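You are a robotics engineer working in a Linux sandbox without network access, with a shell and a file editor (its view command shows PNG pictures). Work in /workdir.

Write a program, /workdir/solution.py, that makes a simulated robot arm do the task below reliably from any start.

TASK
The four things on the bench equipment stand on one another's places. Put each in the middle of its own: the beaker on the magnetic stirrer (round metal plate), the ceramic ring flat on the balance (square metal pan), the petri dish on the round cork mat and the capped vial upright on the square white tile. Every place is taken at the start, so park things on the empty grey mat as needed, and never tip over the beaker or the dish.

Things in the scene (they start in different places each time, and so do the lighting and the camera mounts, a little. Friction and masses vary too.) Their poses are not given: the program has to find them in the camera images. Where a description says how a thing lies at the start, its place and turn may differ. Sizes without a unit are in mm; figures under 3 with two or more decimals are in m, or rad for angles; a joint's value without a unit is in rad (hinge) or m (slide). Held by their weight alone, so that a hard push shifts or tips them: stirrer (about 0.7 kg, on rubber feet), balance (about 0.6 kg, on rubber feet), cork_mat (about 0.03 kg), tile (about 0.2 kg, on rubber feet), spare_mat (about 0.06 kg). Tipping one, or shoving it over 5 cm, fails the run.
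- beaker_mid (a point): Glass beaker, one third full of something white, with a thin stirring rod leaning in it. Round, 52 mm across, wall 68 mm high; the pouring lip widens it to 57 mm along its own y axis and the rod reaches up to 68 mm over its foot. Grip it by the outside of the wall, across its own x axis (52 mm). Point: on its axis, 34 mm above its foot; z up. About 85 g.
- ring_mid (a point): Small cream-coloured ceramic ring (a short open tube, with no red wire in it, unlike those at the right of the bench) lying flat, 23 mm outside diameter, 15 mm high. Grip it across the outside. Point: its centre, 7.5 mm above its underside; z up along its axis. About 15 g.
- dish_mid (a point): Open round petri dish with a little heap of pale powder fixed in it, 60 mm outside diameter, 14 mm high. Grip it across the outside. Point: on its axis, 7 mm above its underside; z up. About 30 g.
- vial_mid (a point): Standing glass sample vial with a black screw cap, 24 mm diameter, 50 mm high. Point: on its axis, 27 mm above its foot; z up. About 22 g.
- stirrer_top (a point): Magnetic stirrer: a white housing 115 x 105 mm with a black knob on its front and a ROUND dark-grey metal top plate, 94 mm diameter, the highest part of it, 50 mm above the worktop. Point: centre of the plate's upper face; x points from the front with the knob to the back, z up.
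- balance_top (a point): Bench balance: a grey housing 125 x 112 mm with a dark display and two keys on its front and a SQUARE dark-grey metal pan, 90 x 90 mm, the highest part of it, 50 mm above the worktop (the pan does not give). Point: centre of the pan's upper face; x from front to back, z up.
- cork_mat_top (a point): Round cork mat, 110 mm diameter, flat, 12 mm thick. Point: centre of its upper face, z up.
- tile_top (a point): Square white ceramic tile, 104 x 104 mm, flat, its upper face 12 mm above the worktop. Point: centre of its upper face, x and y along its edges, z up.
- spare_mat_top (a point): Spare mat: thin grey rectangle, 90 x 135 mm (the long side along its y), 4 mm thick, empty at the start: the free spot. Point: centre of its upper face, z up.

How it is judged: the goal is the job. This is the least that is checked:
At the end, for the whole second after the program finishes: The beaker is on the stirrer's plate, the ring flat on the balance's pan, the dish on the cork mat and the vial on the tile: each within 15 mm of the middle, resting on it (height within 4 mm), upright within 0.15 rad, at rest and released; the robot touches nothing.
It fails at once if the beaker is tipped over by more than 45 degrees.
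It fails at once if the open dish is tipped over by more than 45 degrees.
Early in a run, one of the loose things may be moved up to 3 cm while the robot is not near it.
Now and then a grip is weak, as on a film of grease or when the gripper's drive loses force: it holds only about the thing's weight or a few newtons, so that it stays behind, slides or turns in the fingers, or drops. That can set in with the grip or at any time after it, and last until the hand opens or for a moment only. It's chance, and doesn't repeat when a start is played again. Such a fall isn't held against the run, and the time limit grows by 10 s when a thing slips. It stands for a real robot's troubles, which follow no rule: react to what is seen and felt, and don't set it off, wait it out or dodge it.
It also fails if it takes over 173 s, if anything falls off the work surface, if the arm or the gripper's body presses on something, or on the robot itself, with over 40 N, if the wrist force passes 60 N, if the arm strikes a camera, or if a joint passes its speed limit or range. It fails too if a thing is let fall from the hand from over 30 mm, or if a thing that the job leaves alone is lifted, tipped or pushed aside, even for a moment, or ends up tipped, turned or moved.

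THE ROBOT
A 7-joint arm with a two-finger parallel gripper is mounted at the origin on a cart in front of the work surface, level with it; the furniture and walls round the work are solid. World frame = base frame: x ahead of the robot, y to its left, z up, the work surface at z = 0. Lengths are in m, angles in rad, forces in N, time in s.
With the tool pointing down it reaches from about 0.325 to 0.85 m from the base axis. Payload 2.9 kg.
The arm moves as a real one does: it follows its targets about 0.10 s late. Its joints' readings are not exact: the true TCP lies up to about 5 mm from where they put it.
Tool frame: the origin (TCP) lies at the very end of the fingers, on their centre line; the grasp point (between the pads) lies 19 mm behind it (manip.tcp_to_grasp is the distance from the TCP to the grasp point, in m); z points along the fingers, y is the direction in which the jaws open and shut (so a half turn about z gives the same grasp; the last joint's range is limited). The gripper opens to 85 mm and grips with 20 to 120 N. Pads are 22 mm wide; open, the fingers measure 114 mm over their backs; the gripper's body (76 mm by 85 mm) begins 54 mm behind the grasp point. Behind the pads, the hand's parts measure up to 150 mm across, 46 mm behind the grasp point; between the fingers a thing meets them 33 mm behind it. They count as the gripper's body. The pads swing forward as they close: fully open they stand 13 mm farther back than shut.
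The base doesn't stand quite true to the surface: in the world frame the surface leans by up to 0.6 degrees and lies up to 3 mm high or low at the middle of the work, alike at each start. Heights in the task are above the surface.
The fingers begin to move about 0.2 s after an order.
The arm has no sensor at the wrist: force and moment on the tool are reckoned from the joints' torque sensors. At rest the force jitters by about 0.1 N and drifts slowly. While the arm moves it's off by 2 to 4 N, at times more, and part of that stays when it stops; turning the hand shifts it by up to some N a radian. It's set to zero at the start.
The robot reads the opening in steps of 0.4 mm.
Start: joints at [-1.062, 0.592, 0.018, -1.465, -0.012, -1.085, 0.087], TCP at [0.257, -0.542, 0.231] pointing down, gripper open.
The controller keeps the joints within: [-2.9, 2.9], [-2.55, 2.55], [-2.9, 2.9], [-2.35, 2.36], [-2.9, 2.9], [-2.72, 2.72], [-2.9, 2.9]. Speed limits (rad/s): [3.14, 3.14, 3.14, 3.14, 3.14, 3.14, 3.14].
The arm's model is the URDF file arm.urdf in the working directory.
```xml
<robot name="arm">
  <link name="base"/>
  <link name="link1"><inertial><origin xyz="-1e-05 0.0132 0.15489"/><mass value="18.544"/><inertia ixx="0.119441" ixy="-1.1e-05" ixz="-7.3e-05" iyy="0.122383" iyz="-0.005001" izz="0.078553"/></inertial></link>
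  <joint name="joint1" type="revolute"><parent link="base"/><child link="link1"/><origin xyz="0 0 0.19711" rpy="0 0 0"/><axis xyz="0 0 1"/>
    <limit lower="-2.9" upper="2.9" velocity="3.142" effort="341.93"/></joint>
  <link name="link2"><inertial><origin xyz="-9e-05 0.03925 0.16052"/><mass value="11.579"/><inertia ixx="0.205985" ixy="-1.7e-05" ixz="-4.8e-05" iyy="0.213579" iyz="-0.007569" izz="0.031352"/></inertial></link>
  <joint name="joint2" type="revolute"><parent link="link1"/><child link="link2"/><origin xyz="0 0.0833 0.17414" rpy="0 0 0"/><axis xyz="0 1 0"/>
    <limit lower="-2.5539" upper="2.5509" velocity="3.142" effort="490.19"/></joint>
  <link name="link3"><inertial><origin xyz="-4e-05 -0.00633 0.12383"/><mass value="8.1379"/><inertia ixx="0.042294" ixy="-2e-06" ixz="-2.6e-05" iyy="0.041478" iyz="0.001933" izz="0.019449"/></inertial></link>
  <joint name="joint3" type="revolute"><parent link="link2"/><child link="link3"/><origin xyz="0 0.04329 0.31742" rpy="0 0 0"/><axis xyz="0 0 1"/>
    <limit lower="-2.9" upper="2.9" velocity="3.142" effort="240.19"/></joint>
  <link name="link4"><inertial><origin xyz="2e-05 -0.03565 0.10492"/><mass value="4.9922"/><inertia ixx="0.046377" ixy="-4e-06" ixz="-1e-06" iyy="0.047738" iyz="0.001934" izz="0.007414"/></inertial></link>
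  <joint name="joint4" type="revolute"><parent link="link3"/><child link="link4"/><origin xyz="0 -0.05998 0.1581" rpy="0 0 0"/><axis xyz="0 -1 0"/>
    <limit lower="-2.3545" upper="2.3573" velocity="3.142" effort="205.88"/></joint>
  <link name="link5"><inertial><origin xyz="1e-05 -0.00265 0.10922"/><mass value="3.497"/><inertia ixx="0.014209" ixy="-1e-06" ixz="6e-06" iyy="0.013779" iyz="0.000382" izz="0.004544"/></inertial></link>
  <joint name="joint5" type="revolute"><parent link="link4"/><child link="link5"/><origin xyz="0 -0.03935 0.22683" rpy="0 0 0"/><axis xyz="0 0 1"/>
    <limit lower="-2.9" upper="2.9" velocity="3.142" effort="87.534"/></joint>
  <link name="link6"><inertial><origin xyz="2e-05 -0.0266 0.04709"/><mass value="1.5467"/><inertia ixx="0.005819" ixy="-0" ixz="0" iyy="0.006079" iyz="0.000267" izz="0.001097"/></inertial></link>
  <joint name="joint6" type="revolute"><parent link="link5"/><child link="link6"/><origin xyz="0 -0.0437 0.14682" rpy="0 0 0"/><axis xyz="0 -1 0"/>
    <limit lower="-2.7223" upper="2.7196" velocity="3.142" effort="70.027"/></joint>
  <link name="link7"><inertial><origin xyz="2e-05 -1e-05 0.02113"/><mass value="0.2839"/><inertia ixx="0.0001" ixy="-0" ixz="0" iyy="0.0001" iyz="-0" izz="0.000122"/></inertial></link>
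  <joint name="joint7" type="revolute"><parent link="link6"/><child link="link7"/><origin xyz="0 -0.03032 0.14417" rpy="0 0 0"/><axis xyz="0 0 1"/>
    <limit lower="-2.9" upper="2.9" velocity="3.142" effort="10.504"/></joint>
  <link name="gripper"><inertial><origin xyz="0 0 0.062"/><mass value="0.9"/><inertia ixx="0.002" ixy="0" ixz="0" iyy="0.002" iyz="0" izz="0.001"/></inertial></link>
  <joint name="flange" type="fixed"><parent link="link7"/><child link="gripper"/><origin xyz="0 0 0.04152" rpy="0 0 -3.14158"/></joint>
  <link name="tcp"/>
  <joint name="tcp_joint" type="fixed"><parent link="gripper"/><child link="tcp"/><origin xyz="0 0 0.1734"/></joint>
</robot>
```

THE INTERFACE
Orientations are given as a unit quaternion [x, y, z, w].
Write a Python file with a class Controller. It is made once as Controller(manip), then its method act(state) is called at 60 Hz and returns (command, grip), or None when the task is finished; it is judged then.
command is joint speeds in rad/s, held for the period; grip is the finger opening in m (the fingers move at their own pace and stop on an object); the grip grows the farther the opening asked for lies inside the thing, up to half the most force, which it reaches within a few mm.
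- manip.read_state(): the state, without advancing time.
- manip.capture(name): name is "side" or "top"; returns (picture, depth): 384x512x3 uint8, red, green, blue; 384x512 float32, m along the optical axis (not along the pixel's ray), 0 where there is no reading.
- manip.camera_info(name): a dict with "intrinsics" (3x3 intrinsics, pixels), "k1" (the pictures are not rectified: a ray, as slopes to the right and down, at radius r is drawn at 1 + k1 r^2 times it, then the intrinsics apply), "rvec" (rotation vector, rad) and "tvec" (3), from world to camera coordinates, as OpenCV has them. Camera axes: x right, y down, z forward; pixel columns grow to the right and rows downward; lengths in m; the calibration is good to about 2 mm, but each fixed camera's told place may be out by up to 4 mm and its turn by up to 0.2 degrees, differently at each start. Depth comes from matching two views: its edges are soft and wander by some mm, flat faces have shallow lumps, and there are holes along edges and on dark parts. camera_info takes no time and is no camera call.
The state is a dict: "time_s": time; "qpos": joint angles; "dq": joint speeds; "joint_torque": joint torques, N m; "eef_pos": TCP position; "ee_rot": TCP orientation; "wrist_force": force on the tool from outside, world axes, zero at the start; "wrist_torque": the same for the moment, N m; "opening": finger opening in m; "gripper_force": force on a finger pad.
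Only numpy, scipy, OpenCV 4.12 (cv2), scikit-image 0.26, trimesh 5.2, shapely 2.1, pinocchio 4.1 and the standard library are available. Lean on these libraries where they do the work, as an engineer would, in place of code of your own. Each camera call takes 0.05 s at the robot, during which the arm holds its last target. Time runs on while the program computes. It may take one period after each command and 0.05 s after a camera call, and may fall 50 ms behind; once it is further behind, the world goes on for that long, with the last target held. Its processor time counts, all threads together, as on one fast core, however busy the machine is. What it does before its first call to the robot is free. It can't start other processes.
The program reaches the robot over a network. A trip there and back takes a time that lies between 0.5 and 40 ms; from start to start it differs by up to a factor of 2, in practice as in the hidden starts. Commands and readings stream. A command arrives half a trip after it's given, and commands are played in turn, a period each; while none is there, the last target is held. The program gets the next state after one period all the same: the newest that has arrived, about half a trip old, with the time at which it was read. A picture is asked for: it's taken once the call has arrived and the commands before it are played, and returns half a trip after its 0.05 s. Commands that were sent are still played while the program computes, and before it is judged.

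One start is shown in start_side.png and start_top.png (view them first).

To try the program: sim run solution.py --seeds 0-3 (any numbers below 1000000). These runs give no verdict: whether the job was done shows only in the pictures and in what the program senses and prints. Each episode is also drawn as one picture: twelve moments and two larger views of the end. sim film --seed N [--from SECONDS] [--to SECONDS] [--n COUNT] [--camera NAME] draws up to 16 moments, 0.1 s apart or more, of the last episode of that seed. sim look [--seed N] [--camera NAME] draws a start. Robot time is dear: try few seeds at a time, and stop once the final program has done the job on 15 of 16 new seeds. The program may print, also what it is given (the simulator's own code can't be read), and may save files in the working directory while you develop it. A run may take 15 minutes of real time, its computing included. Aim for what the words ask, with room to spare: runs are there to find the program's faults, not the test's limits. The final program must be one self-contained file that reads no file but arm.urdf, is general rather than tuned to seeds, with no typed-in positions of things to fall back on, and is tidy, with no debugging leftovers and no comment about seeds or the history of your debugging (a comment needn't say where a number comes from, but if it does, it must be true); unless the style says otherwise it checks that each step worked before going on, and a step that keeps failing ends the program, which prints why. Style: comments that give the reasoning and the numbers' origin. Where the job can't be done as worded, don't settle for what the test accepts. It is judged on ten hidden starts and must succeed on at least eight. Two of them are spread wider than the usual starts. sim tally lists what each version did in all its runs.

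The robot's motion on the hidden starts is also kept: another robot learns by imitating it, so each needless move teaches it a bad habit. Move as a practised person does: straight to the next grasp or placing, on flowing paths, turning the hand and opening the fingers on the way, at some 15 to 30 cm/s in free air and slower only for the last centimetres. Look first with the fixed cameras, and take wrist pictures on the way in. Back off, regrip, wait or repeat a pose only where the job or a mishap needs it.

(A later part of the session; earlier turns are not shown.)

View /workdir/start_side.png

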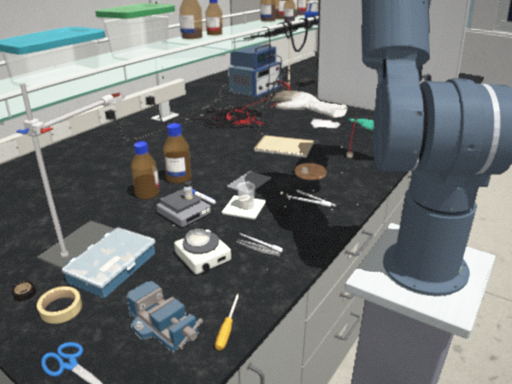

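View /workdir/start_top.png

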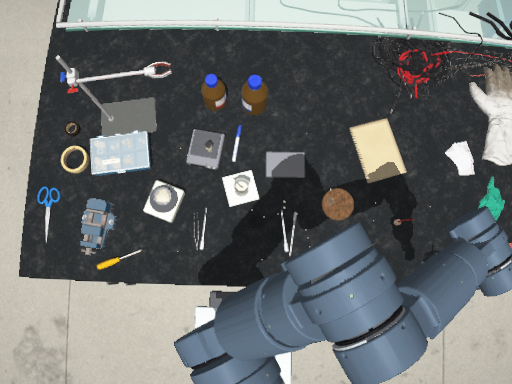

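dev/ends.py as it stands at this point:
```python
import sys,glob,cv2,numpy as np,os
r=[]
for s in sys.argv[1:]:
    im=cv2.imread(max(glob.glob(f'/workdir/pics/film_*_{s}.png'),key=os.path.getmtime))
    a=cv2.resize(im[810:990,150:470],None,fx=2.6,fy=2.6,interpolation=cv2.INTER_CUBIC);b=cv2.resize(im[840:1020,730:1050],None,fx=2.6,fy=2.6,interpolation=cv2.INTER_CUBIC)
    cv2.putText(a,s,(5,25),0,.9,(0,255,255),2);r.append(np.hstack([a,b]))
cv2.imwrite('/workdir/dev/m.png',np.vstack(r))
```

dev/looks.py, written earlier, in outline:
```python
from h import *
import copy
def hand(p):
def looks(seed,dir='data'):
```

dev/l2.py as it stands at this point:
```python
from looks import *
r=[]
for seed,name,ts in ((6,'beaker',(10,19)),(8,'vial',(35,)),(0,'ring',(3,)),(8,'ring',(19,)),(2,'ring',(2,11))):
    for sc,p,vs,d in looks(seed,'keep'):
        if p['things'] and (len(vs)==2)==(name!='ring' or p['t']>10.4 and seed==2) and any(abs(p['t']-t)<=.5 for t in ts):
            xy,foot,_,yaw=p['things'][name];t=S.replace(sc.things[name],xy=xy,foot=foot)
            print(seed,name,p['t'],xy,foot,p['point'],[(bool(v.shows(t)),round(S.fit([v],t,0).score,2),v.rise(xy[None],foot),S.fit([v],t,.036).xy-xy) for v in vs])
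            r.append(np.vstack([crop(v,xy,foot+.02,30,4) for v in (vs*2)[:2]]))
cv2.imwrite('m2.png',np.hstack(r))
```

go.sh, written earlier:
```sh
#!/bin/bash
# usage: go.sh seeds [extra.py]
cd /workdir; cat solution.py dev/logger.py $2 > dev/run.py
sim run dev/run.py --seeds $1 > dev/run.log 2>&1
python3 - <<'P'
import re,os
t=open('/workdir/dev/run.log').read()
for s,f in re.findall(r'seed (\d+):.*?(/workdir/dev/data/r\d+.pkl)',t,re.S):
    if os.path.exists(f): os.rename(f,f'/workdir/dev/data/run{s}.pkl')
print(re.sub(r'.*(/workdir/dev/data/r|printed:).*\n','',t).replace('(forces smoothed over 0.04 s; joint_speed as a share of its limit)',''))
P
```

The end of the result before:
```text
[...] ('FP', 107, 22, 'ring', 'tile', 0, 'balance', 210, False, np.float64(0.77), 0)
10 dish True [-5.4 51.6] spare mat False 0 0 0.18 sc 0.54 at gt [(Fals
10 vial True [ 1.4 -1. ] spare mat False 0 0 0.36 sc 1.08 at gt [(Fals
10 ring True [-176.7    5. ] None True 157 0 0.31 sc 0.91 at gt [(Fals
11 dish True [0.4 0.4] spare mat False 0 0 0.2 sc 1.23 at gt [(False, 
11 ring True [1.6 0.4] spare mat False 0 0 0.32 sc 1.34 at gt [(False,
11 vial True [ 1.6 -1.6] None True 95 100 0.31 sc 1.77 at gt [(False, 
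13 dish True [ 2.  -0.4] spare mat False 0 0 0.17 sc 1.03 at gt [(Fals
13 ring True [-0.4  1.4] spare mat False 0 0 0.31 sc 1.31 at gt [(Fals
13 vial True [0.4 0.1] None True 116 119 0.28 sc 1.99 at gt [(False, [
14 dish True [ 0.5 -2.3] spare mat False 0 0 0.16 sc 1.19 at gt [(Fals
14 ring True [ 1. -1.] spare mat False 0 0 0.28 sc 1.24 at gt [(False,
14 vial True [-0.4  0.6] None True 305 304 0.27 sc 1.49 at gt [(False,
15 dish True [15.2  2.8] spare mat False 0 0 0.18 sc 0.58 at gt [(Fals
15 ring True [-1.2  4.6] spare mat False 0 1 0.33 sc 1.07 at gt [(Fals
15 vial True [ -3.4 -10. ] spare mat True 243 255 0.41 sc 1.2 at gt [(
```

```bash
cd /workdir; (echo "SHIFT=False;FAULTS=dict(dish=['stay',.8],ring=[.6],beaker=[.97],vial=[.9])"; cat dev/x_inj.py) > dev/x1.py; dev/go.sh 29 dev/x1.py
```

```text
seed 29: ran (39.85 s, 0.71 s of it while the program computed)
  peaks : {'wrist_N': 45.68, 'joint_speed': 0.29}
      [4.0] carry ring  spare mat 0.6 tilt 0.0 op 21.1
      drop at [0.577 0.034 0.043]
    At 5.5 s the ring slipped from the fingers.
      [6.2] ring on spare mat seen shifted [-11.6 -20.4] 1.4191774129867554
      [8.9] carry dish  cork mat stay tilt 0.0 op 57.7
    At 9.6 s the dish slipped from the fingers.
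      [12.3] carry dish  cork mat 0.8 tilt 0.0 op 57.7
      drop at [0.426 0.047 0.072]
    At 14.3 s the dish slipped from the fingers.
      [15.1] dish on cork mat seen shifted [ 7.2 22.4] 1.6717984676361084
      [18.0] carry beaker  stirrer 0.97 tilt 0.0 op 50.9
      drop at [0.421 0.314 0.116]
      [25.0] carry dish  cork mat  tilt 0.0 op 57.7
      [29.1] carry vial  tile 0.9 tilt 0.0 op 22.6
      drop at [ 0.41  -0.344  0.063]
      [35.4] carry ring  balance  tilt 0.0 op 20.7
    Done: beaker 4 mm off the middle, ring 1 mm off the middle, dish 1 mm off the middle, vial 3 mm off the middle.
    done at 38.3333 {'beaker': ('stirrer', 3.6), 'ring': ('balance', 1.1), 'dish': ('cork mat', 0.8), 'vial': ('tile', 3.0)}
seed 29 drawn, picture: /workdir/pics/film_60_29.png
1 run
```

```bash
cd /workdir; python3 dev/pl.py 29 17 34
```

View /workdir/dev/m.png

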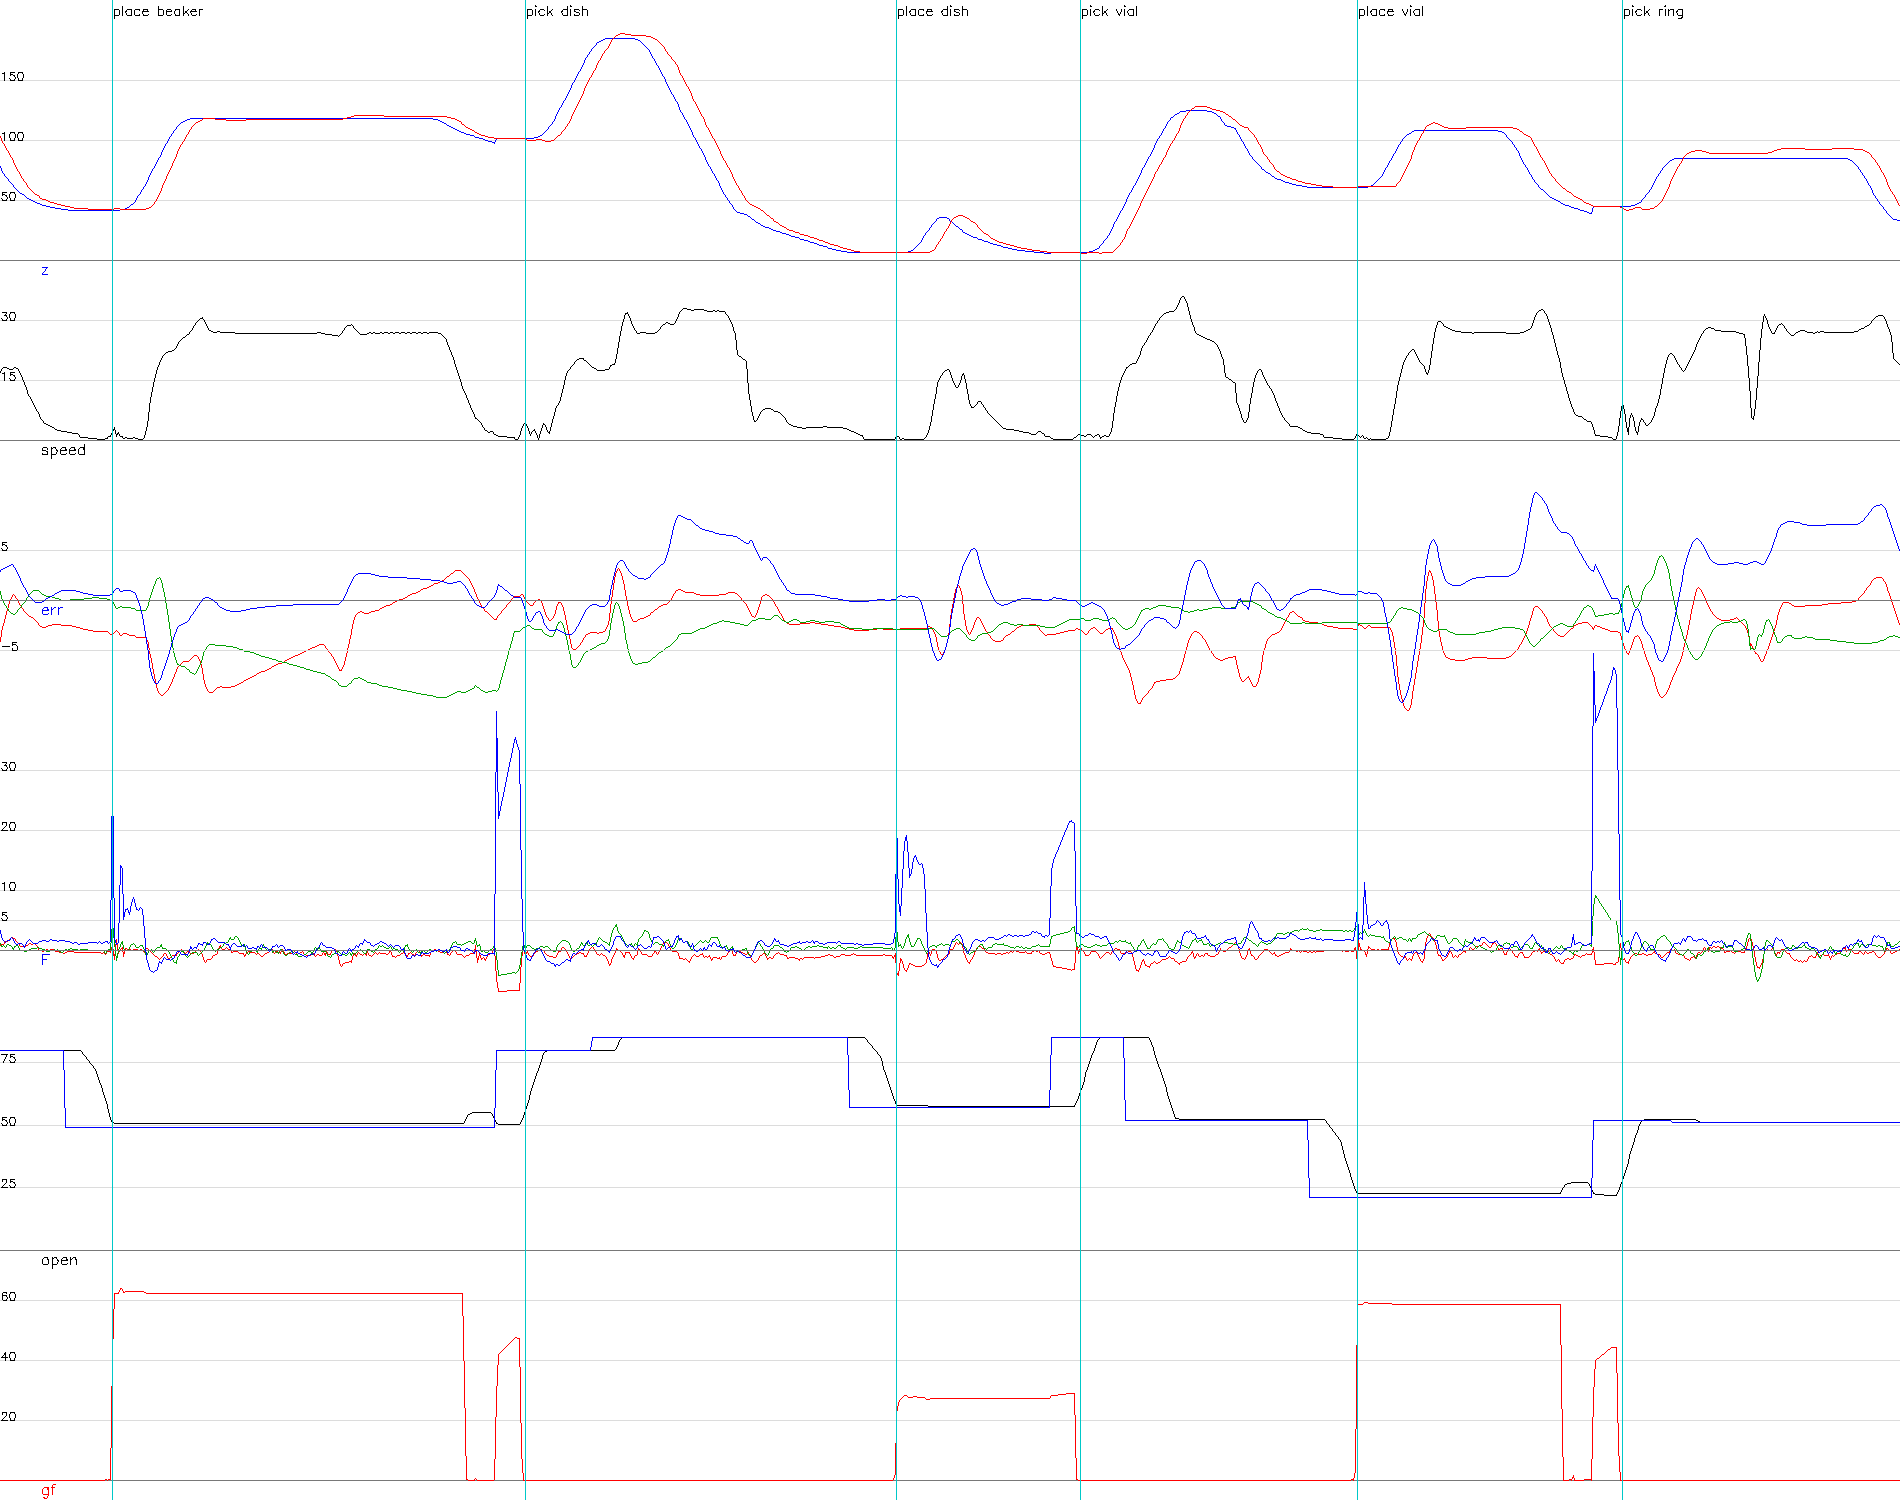

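```bash
cd /workdir && md5sum solution.py && sim run solution.py --seeds 108-111 | grep -v "drawn\|printed" | sed 's/(forces.*limit)//'; python3 dev/ends.py 108 109 110 111
```

View /workdir/dev/m.png

```text
52d69483c236c025c898a05a849761e3  solution.py
seed 108: ran (38.83 s, 2.08 s of it while the program computed)
  peaks : {'wrist_N': 25.54, 'joint_speed': 0.17}
    At 10.5 s the hand bumped into something on its way to the ring.
    At 17.1 s the hand bumped into something on its way to the ring.
    At 23.7 s the hand bumped into something on its way to the ring.
    At 30.4 s the hand bumped into something on its way to the ring.
    At 37.0 s the hand bumped into something on its way to the ring.
    Giving up: the ring is still not in place after 9 tries.
seed 109: ran (33.57 s, 0.72 s of it while the program computed)
  peaks : {'wrist_N': 17.38, 'joint_speed': 0.3}
    Done: beaker 3 mm off the middle, ring 2 mm off the middle, dish 3 mm off the middle, vial 3 mm off the middle.
seed 110: ran (34.28 s, 0.76 s of it while the program computed)
  peaks : {'wrist_N': 10.63, 'joint_speed': 0.25}
    Done: beaker 5 mm off the middle, ring 2 mm off the middle, dish 5 mm off the middle, vial 1 mm off the middle.
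seed 111: ran (40.91 s, 0.71 s of it while the program computed)
  peaks : {'wrist_N': 18.08, 'joint_speed': 0.26}
    At 17.6 s the beaker slipped from the fingers.
    Done: beaker 3 mm off the middle, ring 4 mm off the middle, dish 5 mm off the middle, vial 4 mm off the middle.
4 run
```

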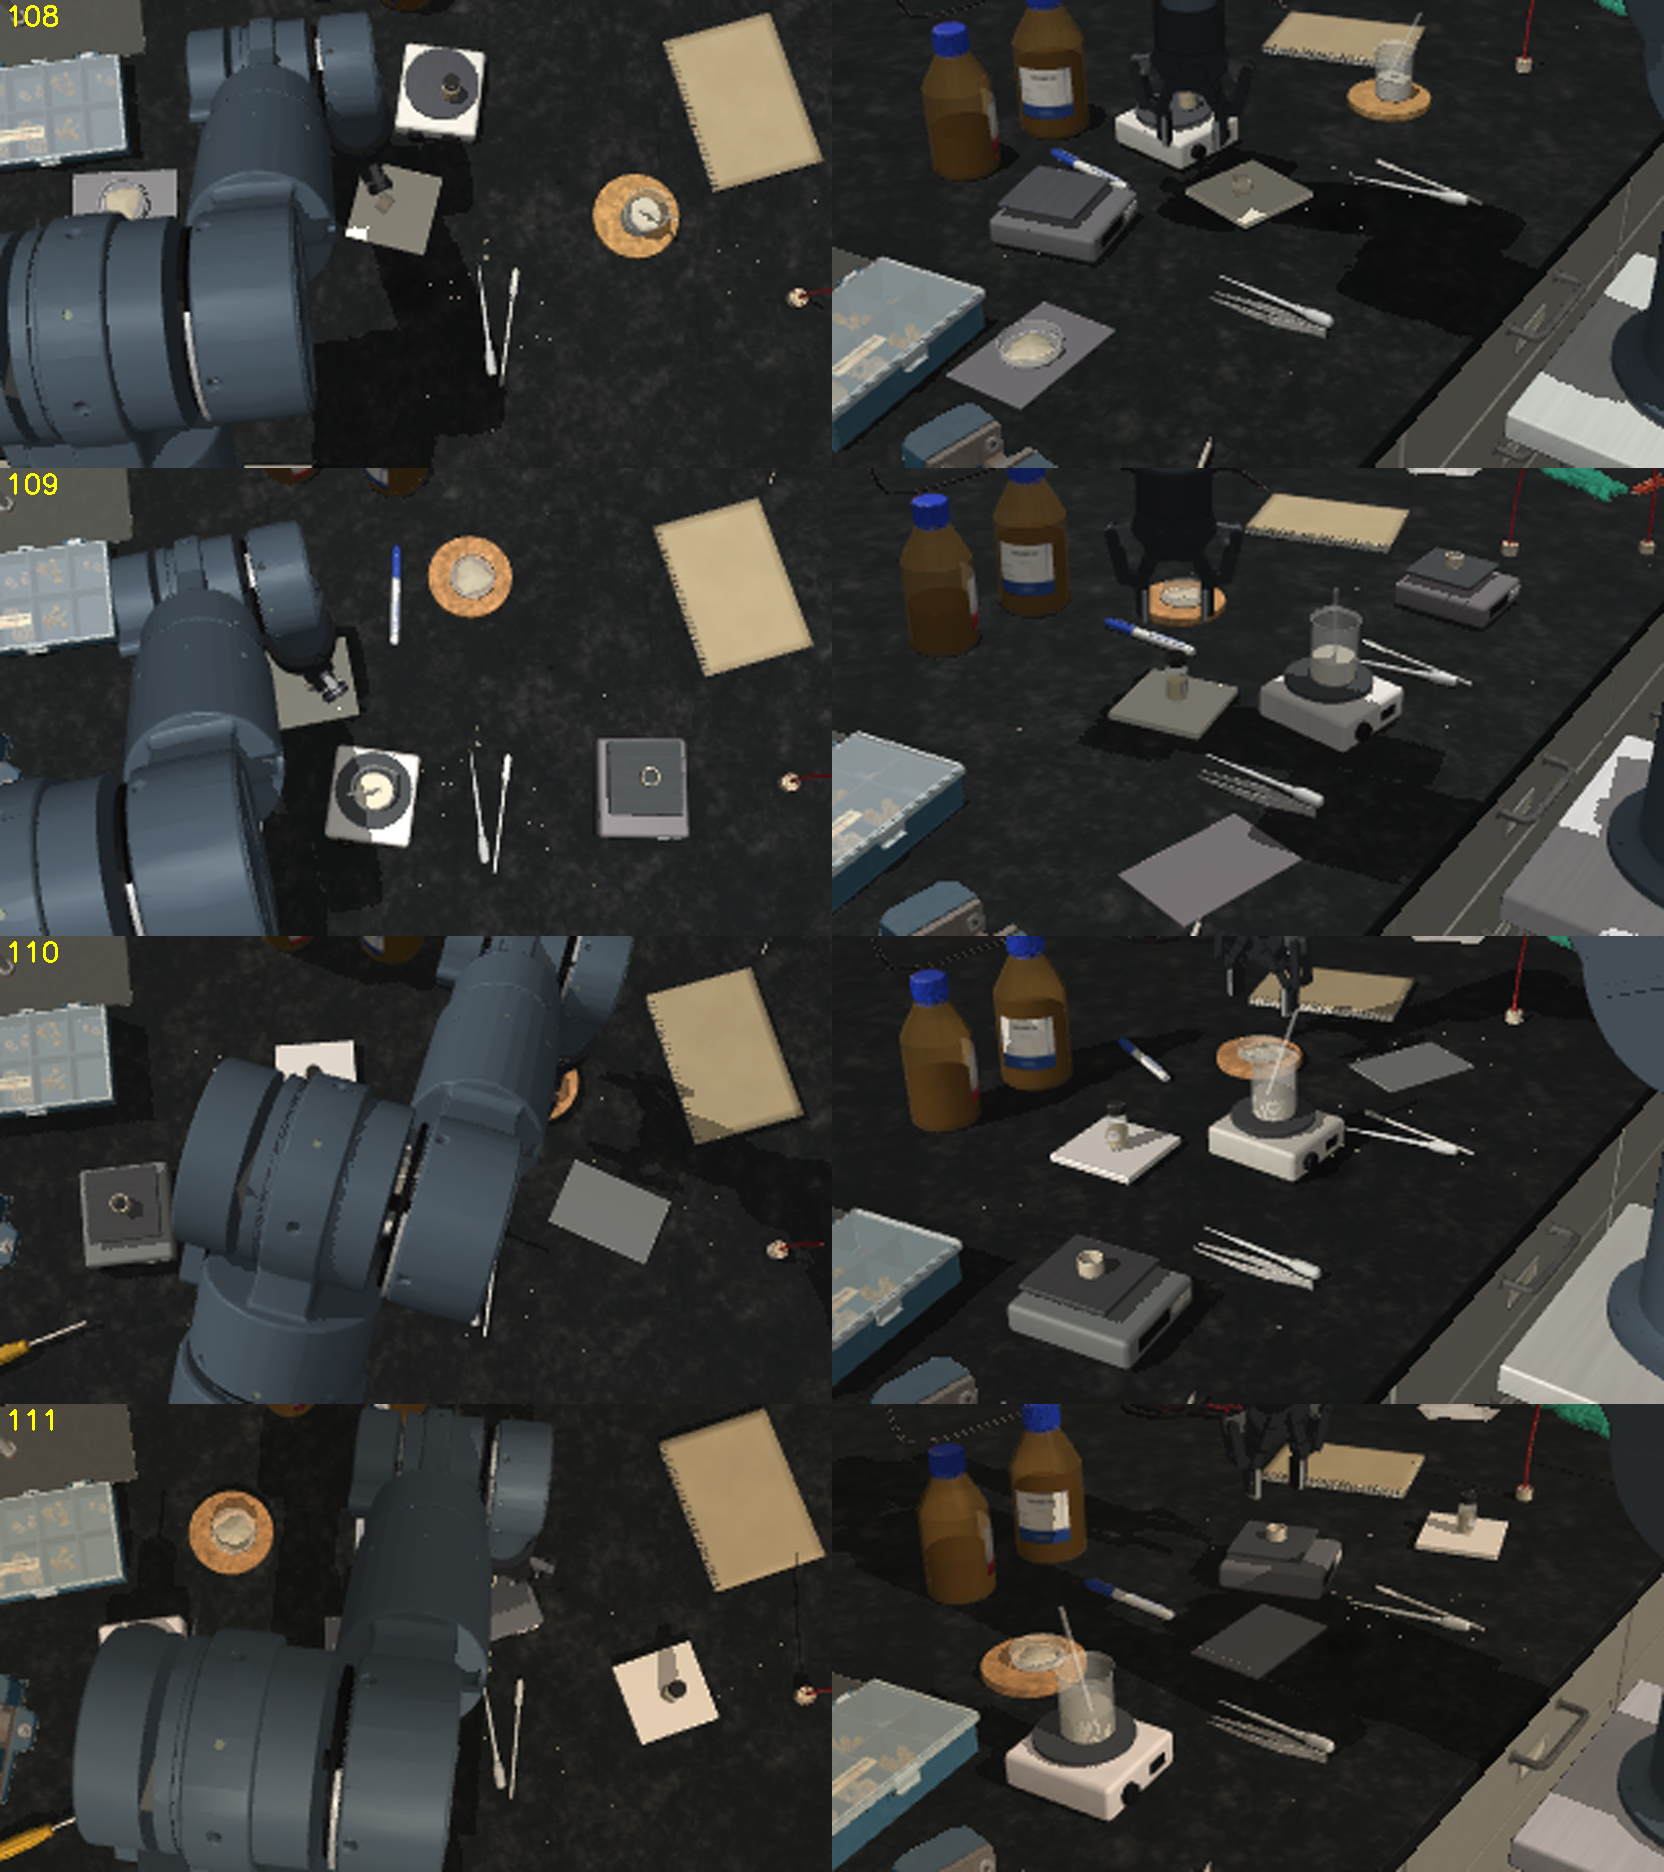

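```bash
cd /workdir; cat > dev/x2.py <<'E'
MAX_TRIES=3
E
dev/go.sh 108 dev/x2.py; cd dev; python3 - <<'E'
import pickle,numpy as np
d=pickle.load(open('data/run108.pkl','rb'))
for e in d['ev']:
    if e[1] in('ring',): print(round(e[0],1),e[1],e[2],e[3],e[4].round(3),((e[5]-e[4])*1e3).round(1),e[6] and round(e[6],2))
E
cat > l2.py <<'E'
from looks import *
r=[]
for sc,p,vs,d in looks(108):
    t=sc.things['ring'];print(p['t'],t.xy,p['point'],[(bool(v.shows(t)),round(S.fit([v],t,0).score,2),round(S.fit([v],t,.036).score,2),S.fit([v],t,.036).xy-t.xy) for v in vs])
    r.append(np.vstack([crop(v,t.xy,.03,30,4) for v in (vs*2)[:2]]))
cv2.imwrite('m2.png',np.hstack(r[:8]))
E
python3 l2.py
```

View /workdir/dev/m2.png

```text
seed 108: ran (21.82 s, 0.95 s of it while the program computed)
  peaks : {'wrist_N': 25.33, 'joint_speed': 0.17}
    At 5.6 s the dish slipped from the fingers.
      [12.4] ring on tile seen shifted [25.9 33.7] 1.7642548084259033
    At 13.4 s the hand bumped into something on its way to the ring.
      [16.5] search ring True [0.566 0.006] tile  0
      [18.8] ring on tile seen shifted [27.6 24. ] 1.656485676765442
    At 20.0 s the hand bumped into something on its way to the ring.
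    Giving up: the ring is still not in place after 3 tries.
seed 108 drawn, picture: /workdir/pics/film_65_108.png
1 run

0.0 ring tile ['top', 'side'] [ 0.567 -0.001] [0. 0.] 1.13
4.9 ring tile ['top', 'side'] [ 0.567 -0.001] [0. 0.] 1.03
6.3 ring tile ['top', 'side'] [ 0.567 -0.001] [0. 0.] 1.02
7.9 ring tile ['top', 'side'] [ 0.567 -0.001] [0. 0.] 1.02
10.3 ring tile ['top', 'side'] [ 0.567 -0.001] [0. 0.] 1.01
12.4 ring tile ['side'] [ 0.567 -0.001] [25.9 33.7] 1.76
12.9 ring tile ['side'] [0.593 0.033] [-2.3  1.9] 1.07
18.8 ring tile ['side'] [0.566 0.006] [27.6 24. ] 1.66
19.3 ring tile ['side'] [0.594 0.03 ] [-1.9  4.9] 1.04
0.0 [ 0.567 -0.001] [ 0.261 -0.544  0.231] [(True, 0.69, 0.76, array([0.033, 0.02 ])), (True, 1.59, 1.59, array([-0.   ,  0.001]))]
4.1417 [ 0.567 -0.001] [0.674 0.165 0.08 ] [(True, 1.32, 1.32, array([-0.,  0.]))]
4.8917 [ 0.567 -0.001] [0.675 0.166 0.045] [(True, 0.7, 0.7, array([0., 0.])), (True, 1.38, 1.38, array([-0.   ,  0.001]))]
6.275 [ 0.567 -0.001] [0.667 0.178 0.101] [(True, 0.71, 0.71, array([0., 0.])), (True, 1.36, 1.36, array([-0.   ,  0.001]))]
6.7333 [ 0.567 -0.001] [0.675 0.167 0.08 ] [(True, 1.37, 1.37, array([-0.   ,  0.001]))]
7.8667 [ 0.567 -0.001] [0.675 0.166 0.045] [(True, 0.71, 0.71, array([0., 0.])), (True, 1.36, 1.36, array([-0.   ,  0.001]))]
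10.3333 [ 0.567 -0.001] [ 0.548  0.336 -0.   ] [(True, 0.7, 0.7, array([0., 0.])), (True, 1.35, 1.35, array([-0.   ,  0.001]))]
12.4 [ 0.567 -0.001] [0.566 0.001 0.042] [(True, 0.71, 1.76, array([0.026, 0.034]))]
12.9083 [ 0.567 -0.001] [0.592 0.031 0.042] [(False, 0.33, 1.04, array([0.025, 0.034]))]
16.475 [ 0.567 -0.001] [ 0.387 -0.391  0.22 ] [(True, 1.13, 1.13, array([-0.001,  0.006])), (True, 1.01, 1.05, array([-0.002,  0.008]))]
18.825 [ 0.567 -0.001] [0.565 0.004 0.042] [(True, 0.57, 1.66, array([0.027, 0.03 ]))]
19.325 [ 0.567 -0.001] [0.592 0.028 0.043] [(False, 0.31, 1.02, array([0.024, 0.034]))]
```

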